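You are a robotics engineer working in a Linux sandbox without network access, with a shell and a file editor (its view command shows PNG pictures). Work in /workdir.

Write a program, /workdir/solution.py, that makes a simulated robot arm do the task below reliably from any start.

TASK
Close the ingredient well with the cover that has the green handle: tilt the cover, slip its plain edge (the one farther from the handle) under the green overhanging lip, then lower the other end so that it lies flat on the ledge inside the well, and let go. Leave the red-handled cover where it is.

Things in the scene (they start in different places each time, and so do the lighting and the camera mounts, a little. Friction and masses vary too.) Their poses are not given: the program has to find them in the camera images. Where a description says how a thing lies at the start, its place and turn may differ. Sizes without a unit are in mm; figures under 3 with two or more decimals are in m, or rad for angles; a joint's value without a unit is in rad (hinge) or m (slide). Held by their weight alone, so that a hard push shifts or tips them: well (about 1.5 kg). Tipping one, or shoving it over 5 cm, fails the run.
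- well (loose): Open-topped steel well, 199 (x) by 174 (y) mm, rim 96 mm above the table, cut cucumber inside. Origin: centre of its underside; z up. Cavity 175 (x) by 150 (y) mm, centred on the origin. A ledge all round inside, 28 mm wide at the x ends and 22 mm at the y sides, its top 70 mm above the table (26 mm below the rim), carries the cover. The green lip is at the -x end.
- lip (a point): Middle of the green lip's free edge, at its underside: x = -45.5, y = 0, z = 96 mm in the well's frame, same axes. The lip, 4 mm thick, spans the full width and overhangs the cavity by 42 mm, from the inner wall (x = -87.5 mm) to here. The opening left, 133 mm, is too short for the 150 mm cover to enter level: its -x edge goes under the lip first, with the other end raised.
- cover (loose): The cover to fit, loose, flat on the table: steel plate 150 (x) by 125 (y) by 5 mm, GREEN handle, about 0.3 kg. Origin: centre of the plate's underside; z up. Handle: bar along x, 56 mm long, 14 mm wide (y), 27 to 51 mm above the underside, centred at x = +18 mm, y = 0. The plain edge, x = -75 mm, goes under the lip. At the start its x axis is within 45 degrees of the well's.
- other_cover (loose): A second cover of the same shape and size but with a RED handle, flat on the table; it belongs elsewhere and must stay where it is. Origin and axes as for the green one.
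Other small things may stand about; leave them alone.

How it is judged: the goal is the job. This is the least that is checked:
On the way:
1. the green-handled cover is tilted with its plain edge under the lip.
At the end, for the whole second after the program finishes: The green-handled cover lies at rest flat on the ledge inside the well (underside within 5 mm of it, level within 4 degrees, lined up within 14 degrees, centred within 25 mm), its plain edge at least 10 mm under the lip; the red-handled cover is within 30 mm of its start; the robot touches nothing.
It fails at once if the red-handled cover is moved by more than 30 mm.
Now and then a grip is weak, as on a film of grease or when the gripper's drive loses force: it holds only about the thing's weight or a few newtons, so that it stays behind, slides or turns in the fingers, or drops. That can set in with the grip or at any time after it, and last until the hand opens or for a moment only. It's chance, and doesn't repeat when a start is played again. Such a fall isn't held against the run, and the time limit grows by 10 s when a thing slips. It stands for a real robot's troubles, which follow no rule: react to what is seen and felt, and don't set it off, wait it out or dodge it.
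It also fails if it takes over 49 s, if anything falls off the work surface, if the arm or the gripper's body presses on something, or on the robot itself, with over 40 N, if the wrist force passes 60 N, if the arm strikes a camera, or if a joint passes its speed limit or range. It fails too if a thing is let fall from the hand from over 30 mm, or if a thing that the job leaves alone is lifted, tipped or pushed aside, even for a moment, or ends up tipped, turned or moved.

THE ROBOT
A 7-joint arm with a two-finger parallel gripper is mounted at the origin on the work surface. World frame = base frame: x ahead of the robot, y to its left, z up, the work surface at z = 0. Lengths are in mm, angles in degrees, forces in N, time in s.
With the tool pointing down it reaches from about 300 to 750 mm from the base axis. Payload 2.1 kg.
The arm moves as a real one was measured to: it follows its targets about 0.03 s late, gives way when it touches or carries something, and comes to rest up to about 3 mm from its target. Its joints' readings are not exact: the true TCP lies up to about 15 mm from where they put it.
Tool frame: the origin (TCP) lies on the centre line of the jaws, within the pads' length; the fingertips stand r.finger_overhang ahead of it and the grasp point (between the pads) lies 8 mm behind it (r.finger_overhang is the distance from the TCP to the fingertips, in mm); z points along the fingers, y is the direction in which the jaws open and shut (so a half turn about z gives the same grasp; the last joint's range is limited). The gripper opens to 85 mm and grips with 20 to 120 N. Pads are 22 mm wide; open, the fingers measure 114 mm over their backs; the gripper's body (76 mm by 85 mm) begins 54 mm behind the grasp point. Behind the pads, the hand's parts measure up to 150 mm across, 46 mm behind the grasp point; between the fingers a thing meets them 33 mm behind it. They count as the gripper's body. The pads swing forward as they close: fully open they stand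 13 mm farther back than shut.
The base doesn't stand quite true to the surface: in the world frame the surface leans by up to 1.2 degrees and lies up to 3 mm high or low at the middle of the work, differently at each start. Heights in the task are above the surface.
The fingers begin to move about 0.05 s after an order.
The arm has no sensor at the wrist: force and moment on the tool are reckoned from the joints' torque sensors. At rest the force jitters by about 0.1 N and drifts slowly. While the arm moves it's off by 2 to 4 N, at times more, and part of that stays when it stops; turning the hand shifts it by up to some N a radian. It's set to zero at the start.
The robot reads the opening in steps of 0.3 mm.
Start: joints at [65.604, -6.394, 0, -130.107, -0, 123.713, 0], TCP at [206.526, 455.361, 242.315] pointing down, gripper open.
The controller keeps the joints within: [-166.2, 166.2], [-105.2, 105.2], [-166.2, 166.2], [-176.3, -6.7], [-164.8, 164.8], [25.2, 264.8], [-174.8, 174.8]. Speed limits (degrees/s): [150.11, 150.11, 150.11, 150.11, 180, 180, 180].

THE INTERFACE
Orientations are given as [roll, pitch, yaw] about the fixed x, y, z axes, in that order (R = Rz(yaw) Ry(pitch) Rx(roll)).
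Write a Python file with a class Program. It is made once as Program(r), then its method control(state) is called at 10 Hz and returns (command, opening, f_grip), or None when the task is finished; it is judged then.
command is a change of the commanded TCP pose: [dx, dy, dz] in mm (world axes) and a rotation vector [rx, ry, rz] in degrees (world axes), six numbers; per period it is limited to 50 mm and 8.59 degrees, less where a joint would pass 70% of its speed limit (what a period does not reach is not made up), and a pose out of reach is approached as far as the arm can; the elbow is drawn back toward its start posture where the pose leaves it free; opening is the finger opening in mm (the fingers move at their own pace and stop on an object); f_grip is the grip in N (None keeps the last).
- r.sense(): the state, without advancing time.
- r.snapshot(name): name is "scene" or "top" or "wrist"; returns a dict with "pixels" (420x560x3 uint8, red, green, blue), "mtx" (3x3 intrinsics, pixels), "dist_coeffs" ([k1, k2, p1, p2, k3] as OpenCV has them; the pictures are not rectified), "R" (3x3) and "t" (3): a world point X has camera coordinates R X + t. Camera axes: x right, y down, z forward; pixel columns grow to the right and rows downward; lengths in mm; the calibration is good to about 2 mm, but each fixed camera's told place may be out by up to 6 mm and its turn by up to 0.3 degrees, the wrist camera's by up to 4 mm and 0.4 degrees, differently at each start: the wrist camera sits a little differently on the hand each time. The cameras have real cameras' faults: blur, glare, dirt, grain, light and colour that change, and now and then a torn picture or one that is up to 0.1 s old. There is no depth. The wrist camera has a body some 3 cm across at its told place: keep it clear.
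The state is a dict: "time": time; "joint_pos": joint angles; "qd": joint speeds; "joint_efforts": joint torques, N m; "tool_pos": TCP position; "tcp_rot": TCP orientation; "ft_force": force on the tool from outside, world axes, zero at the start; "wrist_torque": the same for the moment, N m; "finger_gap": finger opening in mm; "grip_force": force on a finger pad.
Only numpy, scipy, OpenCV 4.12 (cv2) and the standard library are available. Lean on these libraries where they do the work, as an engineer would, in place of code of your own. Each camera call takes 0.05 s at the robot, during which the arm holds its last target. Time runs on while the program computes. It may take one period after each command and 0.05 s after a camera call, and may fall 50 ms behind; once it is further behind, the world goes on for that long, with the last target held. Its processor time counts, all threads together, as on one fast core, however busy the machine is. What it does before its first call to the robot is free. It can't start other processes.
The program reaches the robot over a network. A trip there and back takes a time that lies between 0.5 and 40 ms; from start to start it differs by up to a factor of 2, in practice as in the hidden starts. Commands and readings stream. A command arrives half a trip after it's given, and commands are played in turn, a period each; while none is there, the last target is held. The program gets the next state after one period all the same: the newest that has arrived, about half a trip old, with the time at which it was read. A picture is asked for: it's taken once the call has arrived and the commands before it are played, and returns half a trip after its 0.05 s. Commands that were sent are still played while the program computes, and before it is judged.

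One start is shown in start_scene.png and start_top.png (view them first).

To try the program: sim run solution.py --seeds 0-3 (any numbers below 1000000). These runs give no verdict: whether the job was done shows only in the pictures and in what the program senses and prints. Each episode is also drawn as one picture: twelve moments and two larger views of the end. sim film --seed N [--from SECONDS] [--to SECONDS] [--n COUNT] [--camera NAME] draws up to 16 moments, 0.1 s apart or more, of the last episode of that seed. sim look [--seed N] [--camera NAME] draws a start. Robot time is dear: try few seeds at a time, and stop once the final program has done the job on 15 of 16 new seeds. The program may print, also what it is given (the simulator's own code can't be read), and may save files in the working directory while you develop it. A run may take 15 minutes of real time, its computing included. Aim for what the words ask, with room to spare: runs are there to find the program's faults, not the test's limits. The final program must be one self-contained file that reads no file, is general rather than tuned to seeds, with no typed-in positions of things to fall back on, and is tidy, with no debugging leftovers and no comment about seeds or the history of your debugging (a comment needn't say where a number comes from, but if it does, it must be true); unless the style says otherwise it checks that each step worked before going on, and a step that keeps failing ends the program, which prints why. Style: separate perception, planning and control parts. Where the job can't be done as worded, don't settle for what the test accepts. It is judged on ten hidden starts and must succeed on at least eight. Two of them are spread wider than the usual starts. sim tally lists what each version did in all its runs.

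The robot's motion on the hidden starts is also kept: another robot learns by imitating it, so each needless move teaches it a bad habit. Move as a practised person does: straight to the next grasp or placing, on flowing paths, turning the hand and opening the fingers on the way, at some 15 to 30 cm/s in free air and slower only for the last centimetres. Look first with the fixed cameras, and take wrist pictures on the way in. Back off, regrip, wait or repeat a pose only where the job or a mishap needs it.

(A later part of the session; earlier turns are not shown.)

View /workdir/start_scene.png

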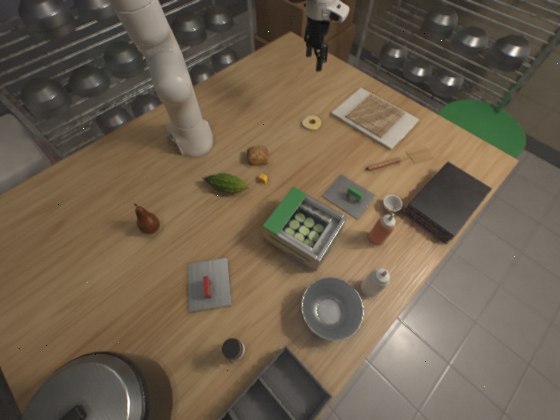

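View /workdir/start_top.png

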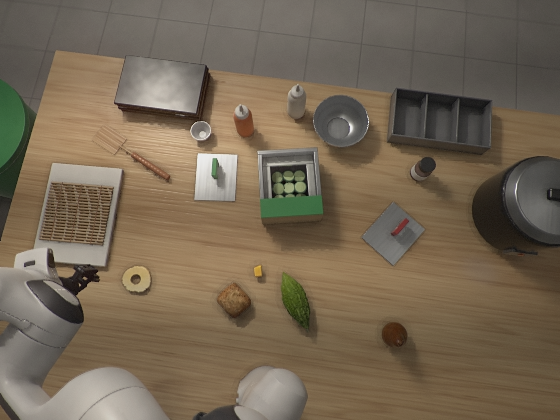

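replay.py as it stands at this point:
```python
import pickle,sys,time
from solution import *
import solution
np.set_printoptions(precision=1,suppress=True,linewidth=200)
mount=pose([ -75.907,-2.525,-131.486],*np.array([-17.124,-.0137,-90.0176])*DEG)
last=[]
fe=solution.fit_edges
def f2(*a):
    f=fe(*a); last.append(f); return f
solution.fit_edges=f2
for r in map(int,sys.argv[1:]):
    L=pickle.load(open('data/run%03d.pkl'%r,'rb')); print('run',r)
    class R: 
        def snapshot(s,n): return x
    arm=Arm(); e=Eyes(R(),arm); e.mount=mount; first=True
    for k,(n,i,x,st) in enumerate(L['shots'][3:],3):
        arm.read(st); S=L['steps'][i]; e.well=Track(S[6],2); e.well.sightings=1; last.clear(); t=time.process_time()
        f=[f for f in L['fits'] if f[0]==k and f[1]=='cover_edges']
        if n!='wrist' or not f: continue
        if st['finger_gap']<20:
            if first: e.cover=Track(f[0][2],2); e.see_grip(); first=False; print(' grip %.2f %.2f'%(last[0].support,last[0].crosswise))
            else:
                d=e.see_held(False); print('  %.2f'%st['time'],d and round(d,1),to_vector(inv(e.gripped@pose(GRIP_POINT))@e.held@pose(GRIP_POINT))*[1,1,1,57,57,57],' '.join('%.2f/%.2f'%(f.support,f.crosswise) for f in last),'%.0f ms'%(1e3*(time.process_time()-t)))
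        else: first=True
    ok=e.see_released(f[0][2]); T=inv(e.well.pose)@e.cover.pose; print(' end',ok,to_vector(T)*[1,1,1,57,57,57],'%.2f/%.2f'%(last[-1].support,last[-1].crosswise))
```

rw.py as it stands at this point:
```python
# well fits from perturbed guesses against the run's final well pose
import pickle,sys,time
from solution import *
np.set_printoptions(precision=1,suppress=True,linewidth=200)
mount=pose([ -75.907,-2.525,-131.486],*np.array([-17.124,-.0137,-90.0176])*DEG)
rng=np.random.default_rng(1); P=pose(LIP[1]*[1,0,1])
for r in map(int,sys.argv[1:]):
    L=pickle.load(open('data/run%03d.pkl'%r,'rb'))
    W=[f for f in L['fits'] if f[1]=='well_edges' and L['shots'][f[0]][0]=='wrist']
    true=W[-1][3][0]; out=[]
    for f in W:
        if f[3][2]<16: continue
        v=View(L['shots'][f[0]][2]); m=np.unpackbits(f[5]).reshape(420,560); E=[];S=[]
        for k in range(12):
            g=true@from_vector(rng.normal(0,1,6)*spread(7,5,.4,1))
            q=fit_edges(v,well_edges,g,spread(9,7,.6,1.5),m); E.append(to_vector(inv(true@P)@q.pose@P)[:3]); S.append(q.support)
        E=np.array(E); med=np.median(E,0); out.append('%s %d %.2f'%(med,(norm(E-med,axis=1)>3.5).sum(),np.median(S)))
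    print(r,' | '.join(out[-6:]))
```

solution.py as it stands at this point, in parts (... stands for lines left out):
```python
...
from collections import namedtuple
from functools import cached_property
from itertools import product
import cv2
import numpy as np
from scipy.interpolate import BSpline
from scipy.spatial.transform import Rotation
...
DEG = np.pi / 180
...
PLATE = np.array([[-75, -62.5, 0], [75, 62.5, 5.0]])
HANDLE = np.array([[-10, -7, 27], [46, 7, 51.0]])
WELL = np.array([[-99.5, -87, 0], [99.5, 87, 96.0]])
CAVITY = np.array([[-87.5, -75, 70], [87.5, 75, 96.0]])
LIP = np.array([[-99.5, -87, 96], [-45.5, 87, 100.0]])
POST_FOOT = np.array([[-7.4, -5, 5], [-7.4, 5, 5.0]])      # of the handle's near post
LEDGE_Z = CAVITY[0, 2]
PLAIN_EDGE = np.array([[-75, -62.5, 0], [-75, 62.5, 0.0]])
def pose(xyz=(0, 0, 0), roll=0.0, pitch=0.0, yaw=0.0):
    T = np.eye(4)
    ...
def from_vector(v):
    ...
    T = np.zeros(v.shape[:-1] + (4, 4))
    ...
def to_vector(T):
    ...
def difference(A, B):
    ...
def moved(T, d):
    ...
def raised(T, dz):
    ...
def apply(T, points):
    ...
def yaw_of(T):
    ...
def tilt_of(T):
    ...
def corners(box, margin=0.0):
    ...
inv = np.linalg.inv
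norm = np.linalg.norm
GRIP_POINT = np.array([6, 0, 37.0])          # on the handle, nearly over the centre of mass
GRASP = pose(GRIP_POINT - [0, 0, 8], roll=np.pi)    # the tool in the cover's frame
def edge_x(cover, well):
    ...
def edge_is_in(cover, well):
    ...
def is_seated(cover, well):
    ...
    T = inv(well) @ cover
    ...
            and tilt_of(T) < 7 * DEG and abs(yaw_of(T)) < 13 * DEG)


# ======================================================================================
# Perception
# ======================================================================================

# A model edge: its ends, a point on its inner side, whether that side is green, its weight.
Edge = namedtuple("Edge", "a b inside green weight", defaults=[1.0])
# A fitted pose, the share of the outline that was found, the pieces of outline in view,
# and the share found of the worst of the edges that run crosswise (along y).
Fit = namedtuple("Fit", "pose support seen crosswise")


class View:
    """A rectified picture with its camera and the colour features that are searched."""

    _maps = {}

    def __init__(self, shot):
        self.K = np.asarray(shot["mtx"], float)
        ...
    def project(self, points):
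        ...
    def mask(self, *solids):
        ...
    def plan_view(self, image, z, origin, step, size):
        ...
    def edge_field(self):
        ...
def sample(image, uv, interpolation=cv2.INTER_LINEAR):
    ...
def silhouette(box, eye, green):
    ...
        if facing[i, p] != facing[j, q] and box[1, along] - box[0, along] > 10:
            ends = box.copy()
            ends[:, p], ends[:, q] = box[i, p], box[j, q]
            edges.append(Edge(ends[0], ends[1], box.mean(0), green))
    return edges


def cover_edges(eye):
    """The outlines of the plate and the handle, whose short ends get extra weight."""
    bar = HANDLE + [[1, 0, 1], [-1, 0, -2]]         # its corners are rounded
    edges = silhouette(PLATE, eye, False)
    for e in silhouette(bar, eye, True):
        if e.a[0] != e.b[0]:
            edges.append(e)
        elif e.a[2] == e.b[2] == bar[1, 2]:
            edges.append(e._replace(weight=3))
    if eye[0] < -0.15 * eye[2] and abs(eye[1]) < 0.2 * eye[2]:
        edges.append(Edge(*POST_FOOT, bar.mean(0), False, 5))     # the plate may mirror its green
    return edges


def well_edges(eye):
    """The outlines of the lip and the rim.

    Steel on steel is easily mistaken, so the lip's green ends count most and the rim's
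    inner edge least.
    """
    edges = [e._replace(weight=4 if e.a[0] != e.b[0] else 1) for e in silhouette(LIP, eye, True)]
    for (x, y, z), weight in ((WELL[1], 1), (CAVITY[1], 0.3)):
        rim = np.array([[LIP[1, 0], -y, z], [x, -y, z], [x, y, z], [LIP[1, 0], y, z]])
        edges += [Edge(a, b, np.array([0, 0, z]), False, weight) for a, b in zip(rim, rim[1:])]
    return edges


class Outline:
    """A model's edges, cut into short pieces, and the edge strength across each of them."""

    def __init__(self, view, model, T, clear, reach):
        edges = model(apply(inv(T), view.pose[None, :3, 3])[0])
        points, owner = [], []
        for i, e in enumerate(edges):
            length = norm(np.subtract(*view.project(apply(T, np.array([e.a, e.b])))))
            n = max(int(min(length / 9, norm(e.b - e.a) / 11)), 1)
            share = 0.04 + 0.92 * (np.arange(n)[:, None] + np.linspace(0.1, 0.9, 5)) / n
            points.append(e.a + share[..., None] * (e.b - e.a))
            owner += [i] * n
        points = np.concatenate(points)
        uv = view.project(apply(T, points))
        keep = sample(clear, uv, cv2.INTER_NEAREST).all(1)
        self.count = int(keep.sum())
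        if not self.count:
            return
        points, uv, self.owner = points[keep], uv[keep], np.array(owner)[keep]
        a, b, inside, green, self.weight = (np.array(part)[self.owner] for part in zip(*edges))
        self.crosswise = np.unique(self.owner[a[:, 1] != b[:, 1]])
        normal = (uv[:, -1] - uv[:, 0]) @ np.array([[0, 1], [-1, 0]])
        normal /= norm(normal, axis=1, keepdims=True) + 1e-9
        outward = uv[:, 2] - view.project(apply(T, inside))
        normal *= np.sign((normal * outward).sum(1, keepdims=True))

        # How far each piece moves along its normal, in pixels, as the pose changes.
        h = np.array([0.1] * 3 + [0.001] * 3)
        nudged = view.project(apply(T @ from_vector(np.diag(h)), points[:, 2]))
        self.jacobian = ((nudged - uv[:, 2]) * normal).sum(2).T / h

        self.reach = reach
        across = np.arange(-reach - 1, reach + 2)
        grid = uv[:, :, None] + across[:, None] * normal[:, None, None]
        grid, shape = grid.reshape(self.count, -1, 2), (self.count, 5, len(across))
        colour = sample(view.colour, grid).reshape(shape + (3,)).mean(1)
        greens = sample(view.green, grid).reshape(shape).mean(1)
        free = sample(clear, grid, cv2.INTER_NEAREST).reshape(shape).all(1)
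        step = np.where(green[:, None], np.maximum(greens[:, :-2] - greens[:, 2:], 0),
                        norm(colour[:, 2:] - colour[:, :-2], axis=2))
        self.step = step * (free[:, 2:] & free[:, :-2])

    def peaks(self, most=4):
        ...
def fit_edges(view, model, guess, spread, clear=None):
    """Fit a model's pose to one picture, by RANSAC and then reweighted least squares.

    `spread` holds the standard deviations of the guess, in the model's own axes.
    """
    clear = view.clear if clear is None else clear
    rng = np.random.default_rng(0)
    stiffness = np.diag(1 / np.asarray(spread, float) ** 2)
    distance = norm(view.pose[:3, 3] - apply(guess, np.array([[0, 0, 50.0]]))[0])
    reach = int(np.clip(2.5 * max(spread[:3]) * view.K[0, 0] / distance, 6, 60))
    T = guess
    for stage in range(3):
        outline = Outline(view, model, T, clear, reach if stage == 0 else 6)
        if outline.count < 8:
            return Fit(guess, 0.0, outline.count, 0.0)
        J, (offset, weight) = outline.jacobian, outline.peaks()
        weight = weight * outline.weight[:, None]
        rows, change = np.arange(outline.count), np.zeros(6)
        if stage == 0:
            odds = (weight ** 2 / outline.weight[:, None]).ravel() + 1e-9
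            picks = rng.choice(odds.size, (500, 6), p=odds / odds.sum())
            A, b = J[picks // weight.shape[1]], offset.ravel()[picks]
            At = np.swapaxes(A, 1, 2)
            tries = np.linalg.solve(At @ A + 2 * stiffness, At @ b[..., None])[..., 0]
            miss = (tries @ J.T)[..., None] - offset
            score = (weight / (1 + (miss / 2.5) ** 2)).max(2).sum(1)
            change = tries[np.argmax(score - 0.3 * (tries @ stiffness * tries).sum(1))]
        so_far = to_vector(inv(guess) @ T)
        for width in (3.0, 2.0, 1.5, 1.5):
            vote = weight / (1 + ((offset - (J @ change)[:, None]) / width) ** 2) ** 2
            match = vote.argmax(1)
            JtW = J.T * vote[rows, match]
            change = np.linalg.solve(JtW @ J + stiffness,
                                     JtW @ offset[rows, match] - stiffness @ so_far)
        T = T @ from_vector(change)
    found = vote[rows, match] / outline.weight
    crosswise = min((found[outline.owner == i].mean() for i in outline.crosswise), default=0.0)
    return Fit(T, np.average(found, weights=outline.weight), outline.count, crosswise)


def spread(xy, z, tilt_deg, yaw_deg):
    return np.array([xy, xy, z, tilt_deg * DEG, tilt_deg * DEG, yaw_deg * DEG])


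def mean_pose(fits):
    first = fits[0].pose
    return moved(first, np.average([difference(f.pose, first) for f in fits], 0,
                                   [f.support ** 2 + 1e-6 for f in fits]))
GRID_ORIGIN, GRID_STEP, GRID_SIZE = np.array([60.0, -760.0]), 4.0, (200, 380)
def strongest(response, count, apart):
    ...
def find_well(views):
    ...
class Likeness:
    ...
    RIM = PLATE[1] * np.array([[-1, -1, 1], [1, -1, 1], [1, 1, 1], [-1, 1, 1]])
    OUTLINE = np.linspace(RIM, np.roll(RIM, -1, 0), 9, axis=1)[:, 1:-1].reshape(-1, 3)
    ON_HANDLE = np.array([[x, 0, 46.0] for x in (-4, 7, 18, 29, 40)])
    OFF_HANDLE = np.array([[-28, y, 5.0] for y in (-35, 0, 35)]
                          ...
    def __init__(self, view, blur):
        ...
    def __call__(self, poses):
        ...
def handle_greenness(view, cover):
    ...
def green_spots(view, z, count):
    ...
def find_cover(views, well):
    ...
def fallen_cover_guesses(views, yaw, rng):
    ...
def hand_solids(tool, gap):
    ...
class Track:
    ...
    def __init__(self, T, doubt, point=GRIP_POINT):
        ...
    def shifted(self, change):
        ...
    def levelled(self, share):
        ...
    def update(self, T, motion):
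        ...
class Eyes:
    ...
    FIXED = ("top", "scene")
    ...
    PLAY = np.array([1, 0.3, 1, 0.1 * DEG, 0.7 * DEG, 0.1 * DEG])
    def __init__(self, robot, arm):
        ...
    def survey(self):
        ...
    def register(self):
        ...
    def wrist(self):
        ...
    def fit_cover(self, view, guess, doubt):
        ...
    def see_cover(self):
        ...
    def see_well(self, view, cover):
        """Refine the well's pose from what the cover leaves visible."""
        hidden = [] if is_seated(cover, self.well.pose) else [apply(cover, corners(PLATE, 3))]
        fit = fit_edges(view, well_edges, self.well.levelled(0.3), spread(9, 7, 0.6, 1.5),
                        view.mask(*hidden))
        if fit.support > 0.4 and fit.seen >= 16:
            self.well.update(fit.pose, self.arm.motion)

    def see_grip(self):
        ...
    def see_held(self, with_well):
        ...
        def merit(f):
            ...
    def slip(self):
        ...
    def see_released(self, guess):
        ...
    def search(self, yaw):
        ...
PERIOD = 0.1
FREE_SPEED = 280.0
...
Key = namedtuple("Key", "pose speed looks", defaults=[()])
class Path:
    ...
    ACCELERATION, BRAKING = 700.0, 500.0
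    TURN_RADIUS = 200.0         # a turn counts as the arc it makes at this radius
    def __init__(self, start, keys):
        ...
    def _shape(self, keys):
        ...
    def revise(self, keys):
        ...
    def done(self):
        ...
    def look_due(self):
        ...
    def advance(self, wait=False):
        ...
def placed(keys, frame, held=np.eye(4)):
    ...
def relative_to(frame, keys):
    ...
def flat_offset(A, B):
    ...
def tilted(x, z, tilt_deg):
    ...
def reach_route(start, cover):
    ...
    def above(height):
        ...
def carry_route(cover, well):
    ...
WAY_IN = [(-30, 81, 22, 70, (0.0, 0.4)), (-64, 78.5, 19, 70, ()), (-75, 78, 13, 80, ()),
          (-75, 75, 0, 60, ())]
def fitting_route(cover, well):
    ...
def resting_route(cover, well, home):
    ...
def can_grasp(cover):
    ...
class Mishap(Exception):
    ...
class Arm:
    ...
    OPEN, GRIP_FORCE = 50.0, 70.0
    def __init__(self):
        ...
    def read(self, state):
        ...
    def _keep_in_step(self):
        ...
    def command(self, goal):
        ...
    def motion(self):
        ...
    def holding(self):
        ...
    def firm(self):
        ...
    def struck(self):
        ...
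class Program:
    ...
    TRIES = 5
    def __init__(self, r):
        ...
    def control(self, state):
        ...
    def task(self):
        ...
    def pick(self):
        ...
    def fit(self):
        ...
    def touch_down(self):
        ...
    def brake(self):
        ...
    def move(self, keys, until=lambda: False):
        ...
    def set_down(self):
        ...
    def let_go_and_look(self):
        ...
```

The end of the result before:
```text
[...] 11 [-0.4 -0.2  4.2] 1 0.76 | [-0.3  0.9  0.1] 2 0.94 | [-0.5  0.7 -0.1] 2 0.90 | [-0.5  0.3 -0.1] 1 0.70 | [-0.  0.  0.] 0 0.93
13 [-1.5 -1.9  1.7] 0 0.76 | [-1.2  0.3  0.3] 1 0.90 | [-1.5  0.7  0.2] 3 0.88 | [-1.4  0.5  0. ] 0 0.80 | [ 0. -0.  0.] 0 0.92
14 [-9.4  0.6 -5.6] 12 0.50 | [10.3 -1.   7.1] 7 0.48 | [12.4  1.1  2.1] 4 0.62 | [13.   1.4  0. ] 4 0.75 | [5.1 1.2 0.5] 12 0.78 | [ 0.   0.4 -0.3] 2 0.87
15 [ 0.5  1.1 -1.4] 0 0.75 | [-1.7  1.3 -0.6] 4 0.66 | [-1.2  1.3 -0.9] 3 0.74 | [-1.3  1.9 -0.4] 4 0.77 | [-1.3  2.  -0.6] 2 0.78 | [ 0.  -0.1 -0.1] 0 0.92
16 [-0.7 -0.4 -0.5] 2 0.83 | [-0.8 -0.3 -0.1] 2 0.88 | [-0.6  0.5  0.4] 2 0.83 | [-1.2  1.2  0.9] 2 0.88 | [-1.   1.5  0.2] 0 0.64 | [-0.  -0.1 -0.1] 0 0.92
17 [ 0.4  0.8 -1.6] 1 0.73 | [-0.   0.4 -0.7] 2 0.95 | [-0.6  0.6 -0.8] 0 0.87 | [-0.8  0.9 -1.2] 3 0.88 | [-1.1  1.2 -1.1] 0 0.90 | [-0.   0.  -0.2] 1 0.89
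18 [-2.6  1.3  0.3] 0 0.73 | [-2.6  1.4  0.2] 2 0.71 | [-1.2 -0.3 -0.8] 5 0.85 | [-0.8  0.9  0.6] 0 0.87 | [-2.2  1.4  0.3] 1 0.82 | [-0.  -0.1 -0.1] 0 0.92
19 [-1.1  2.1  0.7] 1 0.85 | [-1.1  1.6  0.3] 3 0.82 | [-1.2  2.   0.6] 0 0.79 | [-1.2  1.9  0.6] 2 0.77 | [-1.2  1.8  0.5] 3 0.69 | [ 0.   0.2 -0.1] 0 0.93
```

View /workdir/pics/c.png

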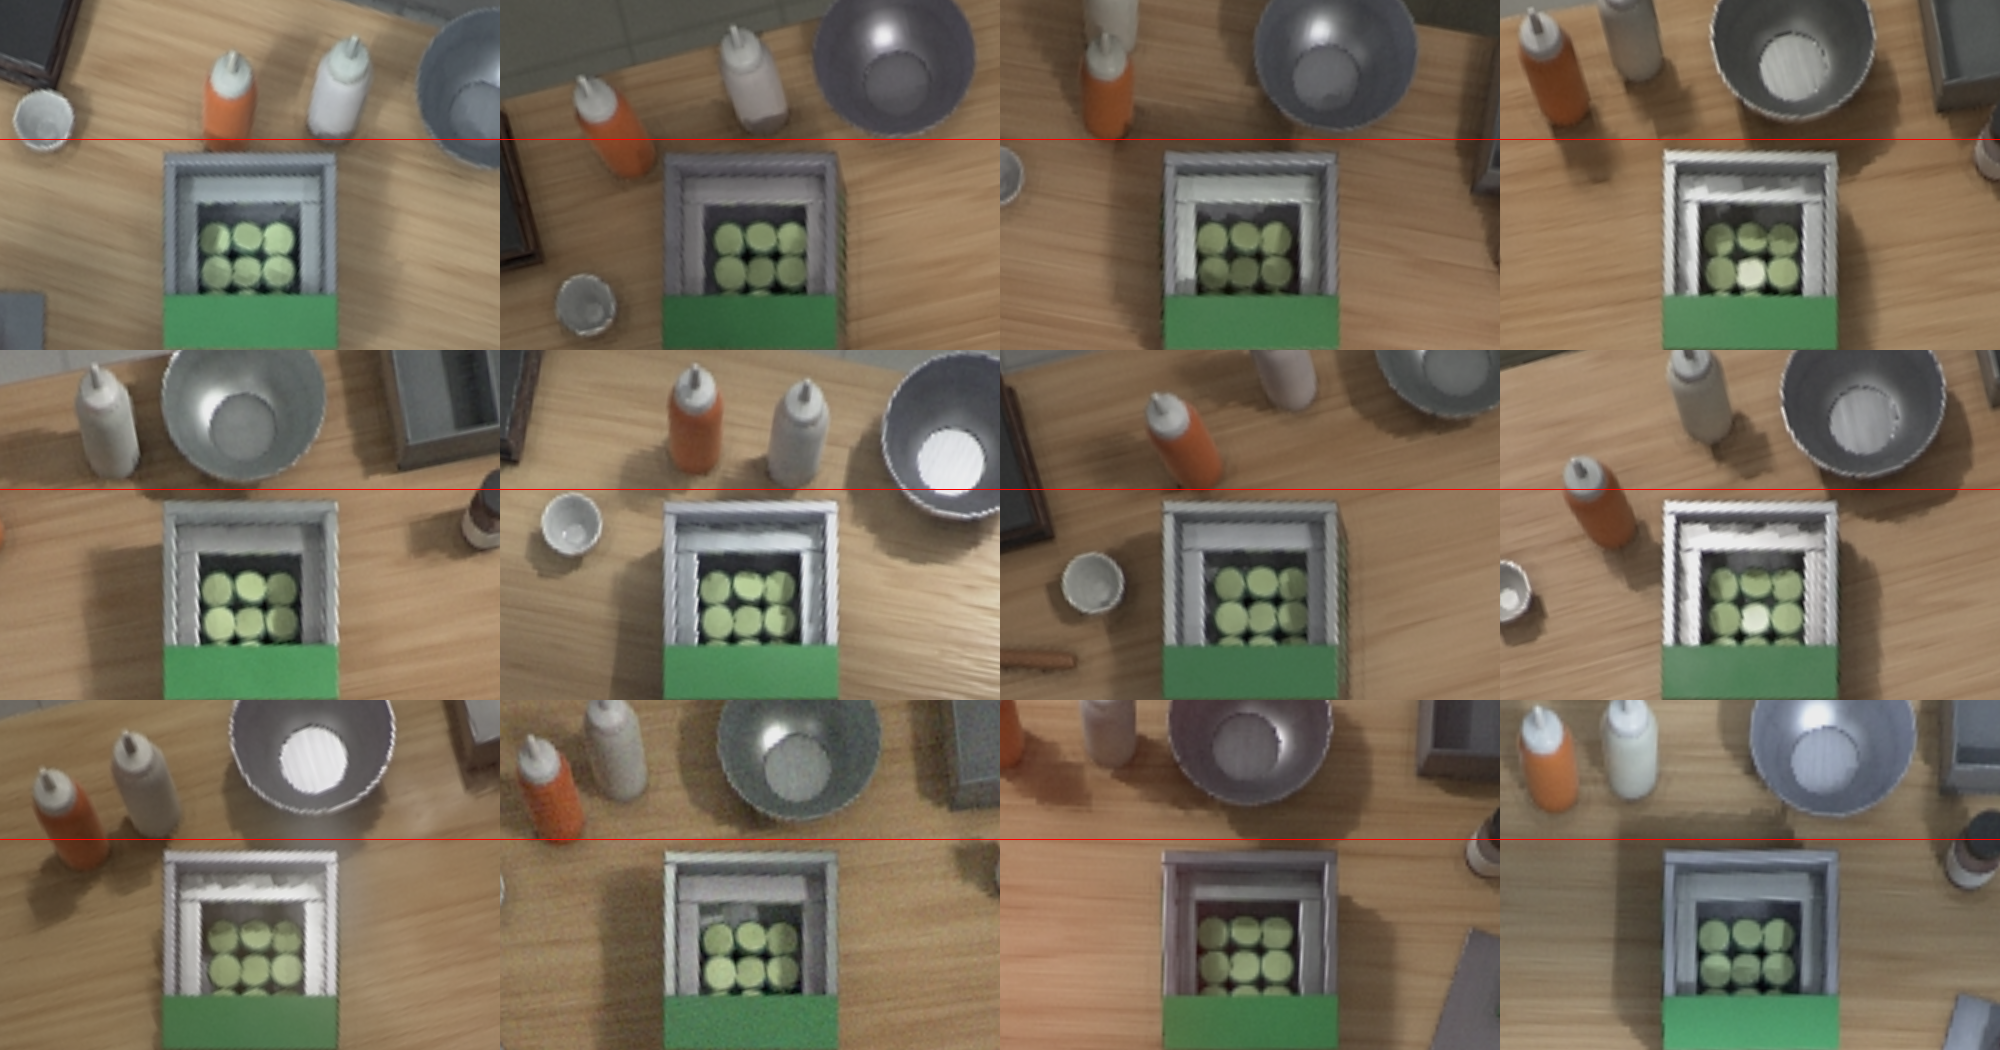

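```bash
cd /workdir; python3 - <<'E'
exec(open('ed.py').read())
between('''        points = np.concatenate(points)
''','''        outward = uv''','''        points = np.concatenate(points)
        uv = view.project(apply(T, points))
        normal = (uv[:, -1] - uv[:, 0]) @ np.array([[0, 1], [-1, 0]])
        normal /= norm(normal, axis=1, keepdims=True) + 1e-9
        # A piece counts if it is in view, or would be within the reach of a wide search.
        shifts = np.linspace(-1, 1, 7) * (reach - NARROW)
        keep = np.any([sample(clear, uv + s * normal[:, None], cv2.INTER_NEAREST).all(1)
                       for s in shifts], axis=0)
        self.count = int(keep.sum())
        if not self.count:
            return
        points, uv, normal, self.owner = (x[keep] for x in (points, uv, normal, np.array(owner)))
        a, b, inside, green, self.weight = (np.array(part)[self.owner] for part in zip(*edges))
        self.crosswise = np.unique(self.owner[a[:, 1] != b[:, 1]])
''')
rep('''class Outline:''','''NARROW = 6      # pixels searched either side of an edge that is already close


class Outline:''')
rep("/ distance, 6, 60))","/ distance, NARROW, 60))")
rep("reach if stage == 0 else 6)","reach if stage == 0 else NARROW)")
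save()
E
sed -i "s/true=W\[-1\]\[3\]\[0\]/true=W[-1][3][0]; tot=0/; s/print(r,' | '.join(out\[-6:\]))/print(r,' | '.join(out[-5:]))/" rw.py; python3 rw.py 2 3 4 5 6 7 8 9 10 11 13 14 15 16 17 18 19
```

```text
2 [ 2.4  1.2 -4. ] 0 0.78 | [ 0.5  2.1 -0.1] 2 0.88 | [ 0.6  1.2 -1.8] 1 0.88 | [ 0.2  1.7 -1. ] 0 0.87 | [-0.  -0.  -0.1] 0 0.92
3 [-0.8  0.4 -2.2] 0 0.74 | [-0.7  0.7 -0.9] 0 0.74 | [-0.5 -0.4 -0.5] 0 0.84 | [-1.2  0.8 -0.1] 0 0.87 | [-0.  -0.1 -0.2] 1 0.92
4 [0.1 9.4 0.4] 3 0.77 | [0.7 0.9 0. ] 0 0.92 | [ 1.7  1.7 -4.7] 4 0.66 | [-0.1  1.9  0.4] 2 0.79 | [-0.  -0.1 -0.1] 0 0.94
5 [ 0.4  0.9 -0.3] 1 0.76 | [0.1 1.2 0.7] 0 0.92 | [0.3 0.9 1.9] 0 0.87 | [-0.2  0.8  1.1] 1 0.83 | [-0.  -0.2 -0.1] 0 0.91
6 [-1.5 -0.7  4.2] 0 0.70 | [-1.1  0.4 -1.6] 2 0.78 | [-1.6  1.3 -0.6] 0 0.85 | [-1.9  1.5 -0.4] 1 0.85 | [ 0. -0. -0.] 1 0.92
7 [ 0.4 -0.9  3.2] 0 0.71 | [-0.1  0.9 -0.4] 1 0.84 | [-0.3  0.8 -0.6] 0 0.77 | [-0.3  1.4 -0.2] 1 0.74 | [ 0.  -0.  -0.2] 1 0.89
8 [0.4 4.  1.9] 0 0.74 | [-0.1  0.6  0.6] 0 0.92 | [-0.3  0.6  0.6] 0 0.80 | [-0.2  0.4  0.3] 0 0.85 | [-0.   0.1 -0.2] 0 0.92
9 [-0.8  1.9  0.3] 0 0.78 | [-0.9  2.4  0.1] 0 0.81 | [-0.9  1.8 -0. ] 3 0.76 | [-0.8  2.2 -0. ] 0 0.75 | [ 0.   0.3 -0.1] 0 0.92
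10 [ 2.   3.7 -0.5] 3 0.50 | [0.4 1.4 0.9] 3 0.83 | [-0.   1.2  1. ] 1 0.84 | [0.1 1.  0.8] 1 0.79 | [-0.   0.  -0.3] 2 0.90
11 [-0.4 -0.2  4.2] 1 0.76 | [-0.3  0.9 -0. ] 1 0.94 | [-0.5  0.7 -0.1] 1 0.90 | [-0.5  0.3 -0.1] 1 0.70 | [-0.  0.  0.] 0 0.93
13 [-1.5 -1.9  1.6] 0 0.76 | [-1.2  0.3  0.4] 0 0.90 | [-1.5  0.6  0.2] 2 0.88 | [-1.4  0.5  0. ] 0 0.80 | [ 0. -0.  0.] 0 0.92
14 [10.4 -1.2  7. ] 7 0.45 | [12.4  1.7  3.2] 6 0.62 | [13.   1.3  0. ] 3 0.74 | [8.  1.3 0.5] 12 0.78 | [ 0.   0.4 -0.3] 1 0.86
15 [-1.7  1.4 -1.6] 2 0.67 | [-1.2  1.3 -0.9] 1 0.74 | [-1.3  2.  -0.4] 1 0.78 | [-1.3  1.9 -0.6] 2 0.78 | [ 0.  -0.1 -0.1] 0 0.92
16 [-0.8 -0.3 -0.1] 2 0.88 | [-0.6  0.4  0.4] 0 0.83 | [-1.2  1.1  0.9] 1 0.88 | [-1.   1.4  0.2] 0 0.64 | [-0.  -0.1 -0.1] 0 0.92
17 [-0.   0.4 -0.7] 5 0.95 | [-0.6  0.6 -0.8] 0 0.86 | [-0.8  0.9 -1.2] 3 0.88 | [-1.1  1.2 -1.1] 0 0.90 | [-0.   0.  -0.2] 1 0.89
18 [-2.6  1.4  0.2] 2 0.71 | [-1.2 -0.4 -0.9] 1 0.86 | [-0.8  0.9  0.6] 0 0.87 | [-2.2  1.4  0.3] 1 0.82 | [-0.  -0.1 -0.1] 0 0.92
19 [-1.1  1.6  0.3] 2 0.82 | [-1.2  2.   0.7] 0 0.79 | [-1.2  1.9  0.6] 2 0.77 | [-1.2  1.8  0.5] 2 0.68 | [ 0.   0.2 -0.1] 0 0.93
```

```bash
cd /workdir; cat > rw2.py <<'E'
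import pickle,sys,time
from solution import *
np.set_printoptions(precision=1,suppress=True,linewidth=200)
rng=np.random.default_rng(1); P=pose(LIP[1]*[1,0,1]); n=bad=0; t=0
for r in map(int,sys.argv[2:]):
    L=pickle.load(open('data/run%03d.pkl'%r,'rb'))
    W=[f for f in L['fits'] if f[1]=='well_edges' and L['shots'][f[0]][0]=='wrist']
    true=W[-1][3][0] if r!=14 else W[-1][3][0]@pose((12,0,0))
    for f in W[:-1]:
        if f[3][2]<16: continue
        v=View(L['shots'][f[0]][2]); m=np.unpackbits(f[5]).reshape(420,560)
        ref=fit_edges(v,well_edges,true,spread(3,3,.6,1),m)
        for k in range(10):
            d=rng.normal(0,1,6)*spread(7,5,.4,1); g=true@from_vector(d); t0=time.process_time()
            q=fit_edges(v,well_edges,g,spread(9,7,.6,1.5),m); t+=time.process_time()-t0; e=to_vector(inv(ref.pose@P)@q.pose@P)[:3]; n+=1
            if norm(e)>4:
                bad+=1
                if sys.argv[1]=='v': print(r,'%.2f'%L['shots'][f[0]][3]['time'],'guess',d[:3],'err',e,'%.2f %d vs %.2f %d'%(q.support,q.seen,ref.support,ref.seen))
print(bad,n,t/n)
E
OMP_NUM_THREADS=1 OPENBLAS_NUM_THREADS=1 python3 rw2.py v 2 3 4 5 6 7 8 9 10 11 13 14 15 16 17 18 19
```

```text
2 7.05 guess [ 1.6  5.3 -8.2] err [ 1.1 -2.7 -5.2] 0.80 23 vs 0.89 23
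2 7.05 guess [12.3 -0.8 -3.4] err [ 1.  -2.5 -4.8] 0.79 23 vs 0.89 23
4 8.18 guess [-1.7  3.6  5. ] err [-0.7 10.2  4.1] 0.75 35 vs 0.60 40
4 8.18 guess [ 7.   8.9 -0.7] err [ 0.  12.  -0.6] 0.78 35 vs 0.60 40
4 8.18 guess [7.8 1.9 0.9] err [-0.2 11.6  1.4] 0.76 35 vs 0.60 40
4 8.18 guess [ 1.6  0.2 -6.9] err [ 0.2 11.5 -1.9] 0.79 35 vs 0.60 40
4 8.18 guess [-8.4  7.8 -4.4] err [-0.2 10.9  1.1] 0.77 35 vs 0.60 40
4 8.18 guess [-9.2 -4.3  8.4] err [-0.2 11.8  1.2] 0.76 35 vs 0.60 40
4 8.18 guess [5.7 1.8 3.7] err [-0.4 11.4  2.3] 0.76 35 vs 0.60 40
4 8.18 guess [-11.2  10.8  11.5] err [-0.4 11.1  2.2] 0.76 35 vs 0.60 40
4 8.18 guess [-10.4 -13.9  -6.5] err [ -0.1 -17.1   0.8] 0.53 45 vs 0.60 40
4 8.18 guess [ 1.9 -8.7  2.8] err [-0.4 10.   2. ] 0.76 35 vs 0.60 40
4 8.63 guess [ -7.4   0.7 -15.4] err [  2.5   5.9 -12.3] 0.92 25 vs 0.92 25
4 8.99 guess [5.  3.1 8.6] err [-0.9 -2.4  3.4] 0.61 39 vs 0.66 34
4 9.45 guess [-24.8 -14.   -2.7] err [-21.6  -0.1  -0. ] 0.47 61 vs 0.79 47
4 9.45 guess [-16.2  14.2  -5.5] err [-13.6  -0.8   0.2] 0.51 60 vs 0.79 47
5 6.89 guess [ -1.  -11.1  -0.4] err [ -0.1 -18.3   0.3] 0.32 41 vs 0.92 17
5 9.02 guess [-16.9  -0.5  -2. ] err [-21.4   0.5   0.1] 0.50 65 vs 0.88 69
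5 11.58 guess [17.7 -0.8 -0.3] err [17.8  0.2  0.1] 0.63 49 vs 0.84 63
5 11.58 guess [13.9 -1.8  2.3] err [14.3  0.1  0.2] 0.70 48 vs 0.84 63
6 6.47 guess [ -5.3 -13.9  -4.5] err [ 1.6 -4.6 -8.5] 0.78 24 vs 0.80 24
6 6.47 guess [  6.4 -20.    0.1] err [ -0.5 -21.8   2.4] 0.43 42 vs 0.80 24
7 7.80 guess [-13.7  -8.8  -4.5] err [-13.7   2.3  -1.3] 0.58 34 vs 0.72 33
7 8.27 guess [13.5 -4.9  2.3] err [ 8.4 -0.2  0.3] 0.48 24 vs 0.84 26
7 8.27 guess [-13.2   9.1  -4.2] err [-7.5 -0.4 -0. ] 0.36 27 vs 0.84 26
7 8.63 guess [-14.1  -5.9  -3.9] err [-15.1  -0.1  -0.3] 0.77 29 vs 0.77 38
8 6.96 guess [-8.7 -9.7 -0.8] err [ 0.7 -3.8 -3.4] 0.66 34 vs 0.76 34
8 6.96 guess [-15.4   3.3  -4.8] err [-0.7 -4.2 -4.6] 0.59 40 vs 0.76 34
8 7.42 guess [-13.5  -7.8  -4.1] err [-11.2  -0.4   0.3] 0.35 30 vs 0.92 26
9 6.87 guess [14.3  6.4  9.8] err [ 8.6 -0.8 -0.8] 0.46 21 vs 0.78 22
9 6.87 guess [-18.9  11.6  -2.4] err [-14.9   1.2   0.8] 0.25 27 vs 0.78 22
9 7.23 guess [14.5  1.5  3.9] err [ 6.7 -0.   0. ] 0.60 35 vs 0.80 38
9 7.23 guess [14.1 -5.9 -2. ] err [ 6.8 -0.2  0.1] 0.62 35 vs 0.80 38
10 6.28 guess [-1.7 -7.5 12.9] err [-0.9 -0.6  3.9] 0.46 33 vs 0.51 33
10 6.28 guess [ 14.4 -11.9  -6. ] err [ 1.1 -2.7 -4.5] 0.35 34 vs 0.51 33
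10 6.28 guess [  1.  -12.   -0.8] err [-1.  -5.1 -0.3] 0.33 34 vs 0.51 33
10 6.28 guess [ 1.5 -8.  -3.8] err [-0.3 -7.  -2.6] 0.32 34 vs 0.51 33
10 6.73 guess [-18.8   3.2 -13.8] err [-11.7   1.    1. ] 0.31 35 vs 0.83 32
10 7.10 guess [ 18.9   6.4 -12.3] err [ 9.1  0.1 -0.4] 0.59 40 vs 0.84 41
10 7.10 guess [-19.4   1.8 -10. ] err [-19.1   0.1   0.3] 0.78 28 vs 0.84 41
11 9.69 guess [-5.7  3.9  2. ] err [ 1.3 -2.9 -5. ] 0.73 35 vs 0.77 35
13 8.12 guess [-2.1 16.3  1.8] err [  2.4   6.7 -11.9] 0.75 34 vs 0.91 31
14 6.44 guess [  5.  -19.8  -6.6] err [ -0.  -21.6   0.1] 0.42 27 vs 0.83 31
14 18.78 guess [ 3.5 -5.6  2.6] err [ 2.1 -1.5 12.6] 0.75 29 vs 0.45 44
14 18.78 guess [15.3 -0.4 -1.6] err [ 2.2 -1.5 12.4] 0.72 29 vs 0.45 44
14 18.78 guess [10.2 -2.4  3.6] err [ 2.1 -1.6 13.2] 0.73 29 vs 0.45 44
14 18.78 guess [-9.8 -5.3  4.7] err [ 2.  -1.5 12.5] 0.74 29 vs 0.45 44
14 18.78 guess [-6.4  0.4  1.6] err [-5.7 -1.3 15.2] 0.50 38 vs 0.45 44
14 18.78 guess [-3.2  7.3 -0.6] err [-0.1  0.2  6.7] 0.40 38 vs 0.45 44
14 18.78 guess [11.  -2.4  1.2] err [ 2.2 -1.7 13.8] 0.72 29 vs 0.45 44
14 18.78 guess [-1.3 -7.5  3.8] err [ 2.  -1.7 14.6] 0.71 30 vs 0.45 44
14 18.78 guess [ 4.6 -0.2  6.3] err [ 2.2 -1.6 12.9] 0.72 29 vs 0.45 44
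14 18.78 guess [5.  1.2 5.6] err [ 2.1 -1.6 13.9] 0.71 29 vs 0.45 44
14 19.15 guess [5.7 0.8 1.7] err [ 0.7 -1.4 -4. ] 0.65 37 vs 0.60 37
14 19.15 guess [  4.3 -10.2  -3.8] err [ 0.6 -2.2 -3.7] 0.65 37 vs 0.60 37
14 19.15 guess [-10.5 -13.6  -2. ] err [ 0.7 -1.4 -3.7] 0.63 37 vs 0.60 37
14 19.15 guess [ 3.6 -9.9  3.3] err [ 0.6 -1.9 -3.5] 0.64 37 vs 0.60 37
14 19.15 guess [3.6 1.1 4.6] err [ 0.7 -1.6 -3.7] 0.65 37 vs 0.60 37
14 19.51 guess [ -1.4 -16.5   6. ] err [ -1.7 -21.4   8.5] 0.34 41 vs 0.77 28
15 12.27 guess [ 11.    7.6 -14.8] err [  2.2  -6.3 -11.4] 0.47 21 vs 0.69 20
15 12.63 guess [10.5 -5.4  9.6] err [ 5.9 -0.5  0.2] 0.47 31 vs 0.75 34
15 12.79 guess [14.8  8.1  5.4] err [ 6.2 -1.1  0.4] 0.55 37 vs 0.77 38
15 12.79 guess [ -8.5 -19.8   3.2] err [-0.8 -9.9  3.5] 0.41 40 vs 0.77 38
15 13.16 guess [-16.9   9.8   1.6] err [-14.1  -0.5   0.6] 0.54 57 vs 0.76 57
15 13.16 guess [ -2.8 -17.6  13.4] err [-2.8 -6.  10.3] 0.58 59 vs 0.76 57
16 8.60 guess [15.8 -1.6 -2.8] err [  5.6  11.5 -15.6] 0.40 88 vs 0.49 83
16 8.60 guess [-11.9  14.   -0.4] err [  5.4  11.9 -15.3] 0.39 88 vs 0.49 83
16 8.60 guess [ 8.  22.2 -1.1] err [  5.4  11.7 -15. ] 0.40 88 vs 0.49 83
16 8.60 guess [-3.8 13.4  4.3] err [  5.5  11.3 -15.2] 0.41 88 vs 0.49 83
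16 13.28 guess [-20.4  -1.3  -5.2] err [-19.9   0.2  -0.3] 0.54 45 vs 0.88 32
17 5.80 guess [-17.3   6.9  -7. ] err [-11.7   0.1  -0.3] 0.59 33 vs 0.73 34
17 5.80 guess [17.2  8.9  5. ] err [14.5  0.4 -0.6] 0.38 48 vs 0.73 34
17 10.25 guess [ 3.6 17.3  8.3] err [-0.3  7.5 11.4] 0.56 25 vs 0.73 27
17 10.71 guess [ 4.7 -0.5 -5.1] err [ 6.2  0.1 -0.5] 0.91 21 vs 0.95 21
17 10.71 guess [-1.8  6.3 -9.6] err [-5.2 -0.1  0.1] 0.64 33 vs 0.95 21
17 10.71 guess [19.1 -8.3 -0. ] err [18.7  0.   0.2] 0.82 19 vs 0.95 21
17 11.44 guess [  1.4 -18.    4.8] err [-2.5 -5.8 11. ] 0.60 48 vs 0.88 38
17 11.44 guess [ -1.8 -13.8   9.1] err [-2.6 -6.4 11.4] 0.60 48 vs 0.88 38
18 5.88 guess [  8.  -13.8   7.2] err [-3.1 -2.2 12.9] 0.48 44 vs 0.70 44
18 6.13 guess [22.   0.9 -2.6] err [24.   0.8 -0.4] 0.58 23 vs 0.81 38
18 6.13 guess [-10.4  -6.7  -9.5] err [ 1.3 -4.  -6.3] 0.74 38 vs 0.81 38
18 6.13 guess [-1.4  4.4  6.3] err [-1.3  3.8  5.9] 0.71 37 vs 0.81 38
18 6.59 guess [ -1.9 -22.7   8.7] err [ -0.3 -11.    1.4] 0.43 87 vs 0.73 86
18 10.64 guess [-7.5 10.6 14. ] err [ 0.9  8.2 14.7] 0.44 29 vs 0.86 17
18 15.35 guess [-17.1  -2.1  -3.9] err [-14.7  -0.3   0.1] 0.76 49 vs 0.83 64
19 5.81 guess [13.7  6.  12.7] err [11.1  7.6  9. ] 0.27 44 vs 0.60 47
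19 6.27 guess [-14.8  -1.4   0.2] err [-6.6 -0.5  0.2] 0.34 28 vs 0.74 27
19 6.27 guess [-13.2  16.1 -13.5] err [  2.5   4.8 -12.8] 0.80 26 vs 0.74 27
19 6.27 guess [ -4.3 -15.6  -3.7] err [  2.5  -7.5 -12.9] 0.75 21 vs 0.74 27
19 6.62 guess [-18.4  -2.3   7.1] err [-17.3   0.7   0.1] 0.84 31 vs 0.85 44
19 6.78 guess [-15.7 -10.6  -0.8] err [-11.6  -0.3  -0. ] 0.56 58 vs 0.83 56
19 11.35 guess [16.8 13.3 -1.5] err [17.5 -1.   0.2] 0.63 48 vs 0.68 65
92 880 0.015006809784090922
```

```bash
cd /workdir; python3 - <<'E'
exec(open('ed.py').read())
between('# A model edge:','class View','''# A model edge: its ends, a point on its inner side, whether that side is green, its weight,
# and a name if it is a landmark.
Edge = namedtuple("Edge", "a b inside green weight name", defaults=[1.0, ""])


class Fit(namedtuple("Fit", "pose support seen landmarks")):
    """A fitted pose, the share of the outline that was found, the number of its pieces in
    view, and the share found of each landmark in view."""

    @property
    def weakest(self):
        return min(self.landmarks.values(), default=0.0)


''')
between('def cover_edges','NARROW = ','''def cover_edges(eye):
    """The outlines of the plate and the handle, whose short ends get extra weight."""
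    bar = HANDLE + [[1, 0, 1], [-1, 0, -2]]         # its corners are rounded
    edges = [e._replace(name="plain edge") if e.b[0] < 0 else e
             for e in silhouette(PLATE, eye, False)]
    for e in silhouette(bar, eye, True):
        if e.a[0] != e.b[0]:
            edges.append(e)
        elif e.a[2] == e.b[2] == bar[1, 2]:
            edges.append(e._replace(weight=1.5))
    if eye[0] < -0.15 * eye[2] and abs(eye[1]) < 0.2 * eye[2]:
        # Not sought by its green, which the plate may mirror.
        edges.append(Edge(*POST_FOOT, bar.mean(0), False, 2.5, "post"))
    return edges


def well_edges(eye):
    """The outlines of the lip and the rim.

    Steel on steel is easily mistaken, so the lip's green ends count most and the rim's
    inner edge least.
    """
    edges = []
    for e in silhouette(LIP, eye, True):
        if e.a[0] != e.b[0]:
            edges.append(e._replace(weight=2, name="left end" if e.a[1] > 0 else "right end"))
        else:
            edges.append(e._replace(name="free edge" if e.a[0] == LIP[1, 0] else ""))
    for (x, y, z), weight in ((WELL[1], 1), (CAVITY[1], 0.3)):
        rim = np.array([[LIP[1, 0], -y, z], [x, -y, z], [x, y, z], [LIP[1, 0], y, z]])
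        edges += [Edge(a, b, np.array([0, 0, z]), False, weight) for a, b in zip(rim, rim[1:])]
    return edges


''')
rep("norm(e.b - e.a) / 11)), 1)","norm(e.b - e.a) / (5 if e.weight > 1 else 11))), 1)")
rep('''        points, uv, normal, self.owner = (x[keep] for x in (points, uv, normal, np.array(owner)))
        a, b, inside, green, self.weight = (np.array(part)[self.owner] for part in zip(*edges))
        self.crosswise = np.unique(self.owner[a[:, 1] != b[:, 1]])
''','''        points, uv, normal, owner = (x[keep] for x in (points, uv, normal, np.array(owner)))
        *_, inside, green, self.weight, self.name = (np.array(x)[owner] for x in zip(*edges))
''')
rep("outline.count, 0.0)","outline.count, {})")
between("    crosswise = min(","\n\ndef spread",'''    landmarks = {name: found[outline.name == name].mean() for name in outline.name if name}
    return Fit(T, np.average(found, weights=outline.weight), outline.count, landmarks)
''')
s=s.replace(".crosswise",".weakest")
rep("        if fit.support > 0.4 and fit.seen >= 16:\n",'''        if (fit.support > 0.45 and fit.seen >= 16 and fit.weakest > 0.25
                and len(fit.landmarks) > 1 and "free edge" in fit.landmarks):
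''')
save()
E
python3 - <<'E'
s=open('/workdir/rw2.py').read()
s=s.replace("            if norm(e)>4:","            ok=acc(q); rej+=not ok\n            if norm(e)>4 and ok:").replace("n=bad=0","n=bad=rej=0\nacc=lambda fit:(fit.support > 0.45 and fit.seen >= 16 and fit.weakest > 0.25 and len(fit.landmarks) > 1 and 'free edge' in fit.landmarks)\nt=0").replace("print(bad,n","print(bad,rej,n").replace("        for k in range(10):","        if not acc(ref): print('REF rejected',r,L['shots'][f[0]][3]['time'],ref[1:])\n        for k in range(10):")
open('/workdir/rw2.py','w').write(s)
E
export OMP_NUM_THREADS=1 OPENBLAS_NUM_THREADS=1; python3 rw2.py v 2 3 4 5 6 7 8 9 10 11 13 14 15 16 17 18 19; sed -i 's/crosswise/weakest/g' replay.py; python3 replay.py 4 5 11 14 18 | cut -c1-130
```

```text
REF rejected 3 8.1417 (np.float64(0.7027315597627265), 29, {np.str_('right end'): np.float64(0.8304615447181865), np.str_('left end'): np.float64(0.020165267404584238), np.str_('free edge'): np.float64(0.6632642281517097)})
4 8.18 guess [ 1.9 -8.7  2.8] err [-1.1  0.4  6.8] 0.62 37 vs 0.63 40
REF rejected 6 6.4667 (np.float64(0.7881538060991428), 23, {np.str_('free edge'): np.float64(0.8983408353998675)})
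6 6.47 guess [ -5.3 -13.9  -4.5] err [  2.2  -6.5 -11.3] 0.79 25 vs 0.79 23
7 7.80 guess [-4.7  4.7 11.7] err [-0.6 -1.6  3.7] 0.69 37 vs 0.69 38
8 6.96 guess [-8.7 -9.7 -0.8] err [ 0.7 -3.7 -3.3] 0.66 37 vs 0.78 35
REF rejected 9 6.4 (np.float64(0.7230498568135908), 50, {np.str_('right end'): np.float64(0.9044038361833562), np.str_('left end'): np.float64(0.5853962046584117), np.str_('free edge'): np.float64(0.15008003720726779)})
10 6.28 guess [-1.7 -7.5 12.9] err [-1.  -0.6  4.1] 0.51 36 vs 0.58 37
REF rejected 14 18.7833 (np.float64(0.45484937602322084), 46, {np.str_('left end'): np.float64(0.9046134546670639), np.str_('free edge'): np.float64(0.0532843871701781)})
14 18.78 guess [ 3.5 -5.6  2.6] err [ 2.1 -1.4 12.6] 0.78 33 vs 0.45 46
14 18.78 guess [15.3 -0.4 -1.6] err [ 2.2 -1.4 12.4] 0.76 33 vs 0.45 46
14 18.78 guess [10.2 -2.4  3.6] err [ 2.1 -1.5 13.2] 0.77 33 vs 0.45 46
14 18.78 guess [-9.8 -5.3  4.7] err [ 2.  -1.3 12.6] 0.77 33 vs 0.45 46
14 18.78 guess [11.  -2.4  1.2] err [ 2.2 -1.7 13.8] 0.76 33 vs 0.45 46
14 18.78 guess [-1.3 -7.5  3.8] err [ 2.  -1.7 14.6] 0.76 34 vs 0.45 46
14 18.78 guess [ 4.6 -0.2  6.3] err [ 2.2 -1.5 12.9] 0.76 33 vs 0.45 46
14 18.78 guess [5.  1.2 5.6] err [ 2.2 -1.6 13.9] 0.76 34 vs 0.45 46
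14 19.15 guess [ -2.8 -10.5  -5.4] err [-0.6  2.1  3.7] 0.61 39 vs 0.61 39
14 19.15 guess [-10.4   4.4  -5. ] err [-0.6  2.3  3.5] 0.61 39 vs 0.61 39
REF rejected 15 11.9 (np.float64(0.7648379951875361), 51, {np.str_('right end'): np.float64(0.9133921017965788), np.str_('left end'): np.float64(0.9735020707787653), np.str_('free edge'): np.float64(0.12090487133042715)})
15 13.16 guess [ -2.8 -17.6  13.4] err [-2.8 -5.7  9.9] 0.59 61 vs 0.79 60
18 5.88 guess [  8.  -13.8   7.2] err [-3.1 -2.4 13.1] 0.52 47 vs 0.69 49
REF rejected 19 6.625 (np.float64(0.8259787844249344), 46, {np.str_('right end'): np.float64(0.9217583558743337), np.str_('left end'): np.float64(0.22126611222391537), np.str_('free edge'): np.float64(0.8379031205610558)})
17 95 880 0.01842266072613634
run 4
 grip 0.94 0.93
  6.42 0.1 [-0.1  0.   0.   0.  -0.  -0. ] 0.93/0.89 0.93/0.89 35 ms
  8.18 0.3 [ 0.2 -0.   0.   0.   0.2  0. ] 0.79/0.79 0.80/0.79 36 ms
  8.63 0.4 [-0.  -0.  -0.4  0.   0.3  0. ] 0.59/0.61 0.60/0.61 36 ms
  8.99 0.2 [-0.1  0.  -0.5  0.   0.3  0.1] 0.69/0.70 0.69/0.70 36 ms
  9.45 1.1 [ 0.7  0.  -0.2  0.   0.7  0.1] 0.63/0.76 0.55/0.00 36 ms
  9.81 0.1 [ 0.8  0.1 -0.4  0.   0.8  0.1] 0.66/0.80 0.67/0.80 34 ms
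 end True [ 3.9  1.5 68.1  0.   1.  -0.1] 0.65/0.13
run 5
 grip 0.88 0.77
  4.34 0.3 [ 0.1  0.1  0.1  0.  -0.1 -0.1] 0.85/0.61 0.85/0.60 38 ms
  6.01 5.9 [ 0.5  0.4 -4.1  0.  -1.2 -0.1] 0.72/0.59 0.80/0.73 35 ms
  6.17 0.7 [ 0.1  0.5 -4.3  0.  -1.6 -0.1] 0.73/0.74 0.74/0.76 36 ms
  6.53 0.4 [ 0.3  0.4 -4.2  0.  -1.5 -0.1] 0.67/0.62 0.67/0.59 36 ms
  6.89 1.1 [ 0.1  0.5 -4.6  0.  -1.9 -0.1] 0.58/0.59 0.59/0.59 35 ms
  7.06 0.1 [-0.   0.6 -4.5  0.  -2.  -0.1] 0.60/0.49 0.60/0.50 35 ms
 grip 0.80 0.73
  11.58 0.4 [ 0.   0.1  0.2  0.   0.1 -0. ] 0.79/0.76 0.78/0.76 35 ms
  12.25 0.2 [ 0.3  0.1 -0.1  0.   0.3 -0. ] 0.77/0.89 0.78/0.89 32 ms
 end True [ 4.   2.1 69.1  0.7  0.6 -0.2] 0.78/0.06
run 11
 grip 0.86 0.71
  4.22 0.2 [ 0.2 -0.  -0.  -0.   0.  -0. ] 0.93/0.85 0.93/0.85 34 ms
  4.38 8.0 [ 0.8 -0.  -8.6 -0.   0.4 -0.1] 0.30/0.07 0.81/0.86 0.15/0.00 0.69/0.84 0.82/0.85 0.23/0.02 0.29/0.00 0.74/0.85 0.81/0.
  4.62 20.6 [  0.6  -0.  -29.1  -0.    0.4  -0.1] 0.27/0.01 0.92/0.83 0.09/0.00 0.91/0.84 0.92/0.83 0.17/0.07 0.57/0.00 0.92/0.84 
 grip 0.87 0.71
  7.72 0.1 [ 0.  -0.   0.  -0.   0.1  0. ] 0.86/0.69 0.86/0.69 31 ms
  9.69 0.2 [ 0.2  0.1 -0.   0.   0.2  0. ] 0.81/0.65 0.81/0.66 31 ms
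  10.16 0.3 [ 0.3  0.2 -0.1  0.   0.1  0. ] 0.86/0.80 0.86/0.80 32 ms
  10.53 0.1 [ 0.2  0.2 -0.1  0.   0.   0. ] 0.84/0.84 0.84/0.83 33 ms
  10.79 0.1 [ 0.1  0.3 -0.1  0.   0.   0. ] 0.84/0.80 0.84/0.80 34 ms
 end True [ 1.6  0.1 69.  -0.3  0.6  0.1] 0.68/0.40
run 14
 grip 0.95 0.88
  4.55 0.2 [-0.1 -0.  -0.  -0.  -0.1  0. ] 0.94/0.87 0.94/0.87 38 ms
 grip 0.94 0.91
  11.31 0.0 [-0.  0.  0. -0. -0. -0.] 0.94/0.85 0.94/0.85 38 ms
 grip 0.94 0.84
  17.02 0.1 [-0.1 -0.   0.1  0.  -0.1  0. ] 0.93/0.88 0.93/0.88 39 ms
  18.78 0.1 [-0.1 -0.  -0.   0.   0.   0. ] 0.87/0.84 0.87/0.84 38 ms
  19.15 0.2 [-0.3 -0.  -0.   0.  -0.1 -0. ] 0.83/0.76 0.83/0.76 38 ms
  19.51 0.1 [-0.2 -0.   0.  -0.  -0.1 -0. ] 0.70/0.70 0.70/0.70 34 ms
  19.77 0.2 [-0.   0.  -0.2  0.  -0.1 -0. ] 0.74/0.63 0.74/0.62 31 ms
 end True [ 8.3  6.9 73.4  0.1  1.  -0.5] 0.60/0.76
run 18
 grip 0.91 0.85
  4.42 0.0 [ 0.  0. -0.  0.  0. -0.] 0.90/0.85 0.90/0.85 36 ms
  5.88 0.1 [-0.   0.1  0.2  0.  -0.1 -0. ] 0.81/0.76 0.80/0.78 38 ms
 grip 0.64 0.40
  10.64 0.8 [0.1 0.1 0.5 0.  0.2 0. ] 0.86/0.70 0.87/0.72 37 ms
  10.96 0.3 [ 0.   0.1  0.3  0.   0.1 -0. ] 0.68/0.49 0.69/0.47 34 ms
 grip 0.70 0.59
  15.35 0.4 [ 0.  -0.1  0.3 -0.   0.1  0. ] 0.68/0.65 0.67/0.74 33 ms
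 end True [ 0.3  1.1 68.5  0.2  0.7 -0.1] 0.54/0.34
```

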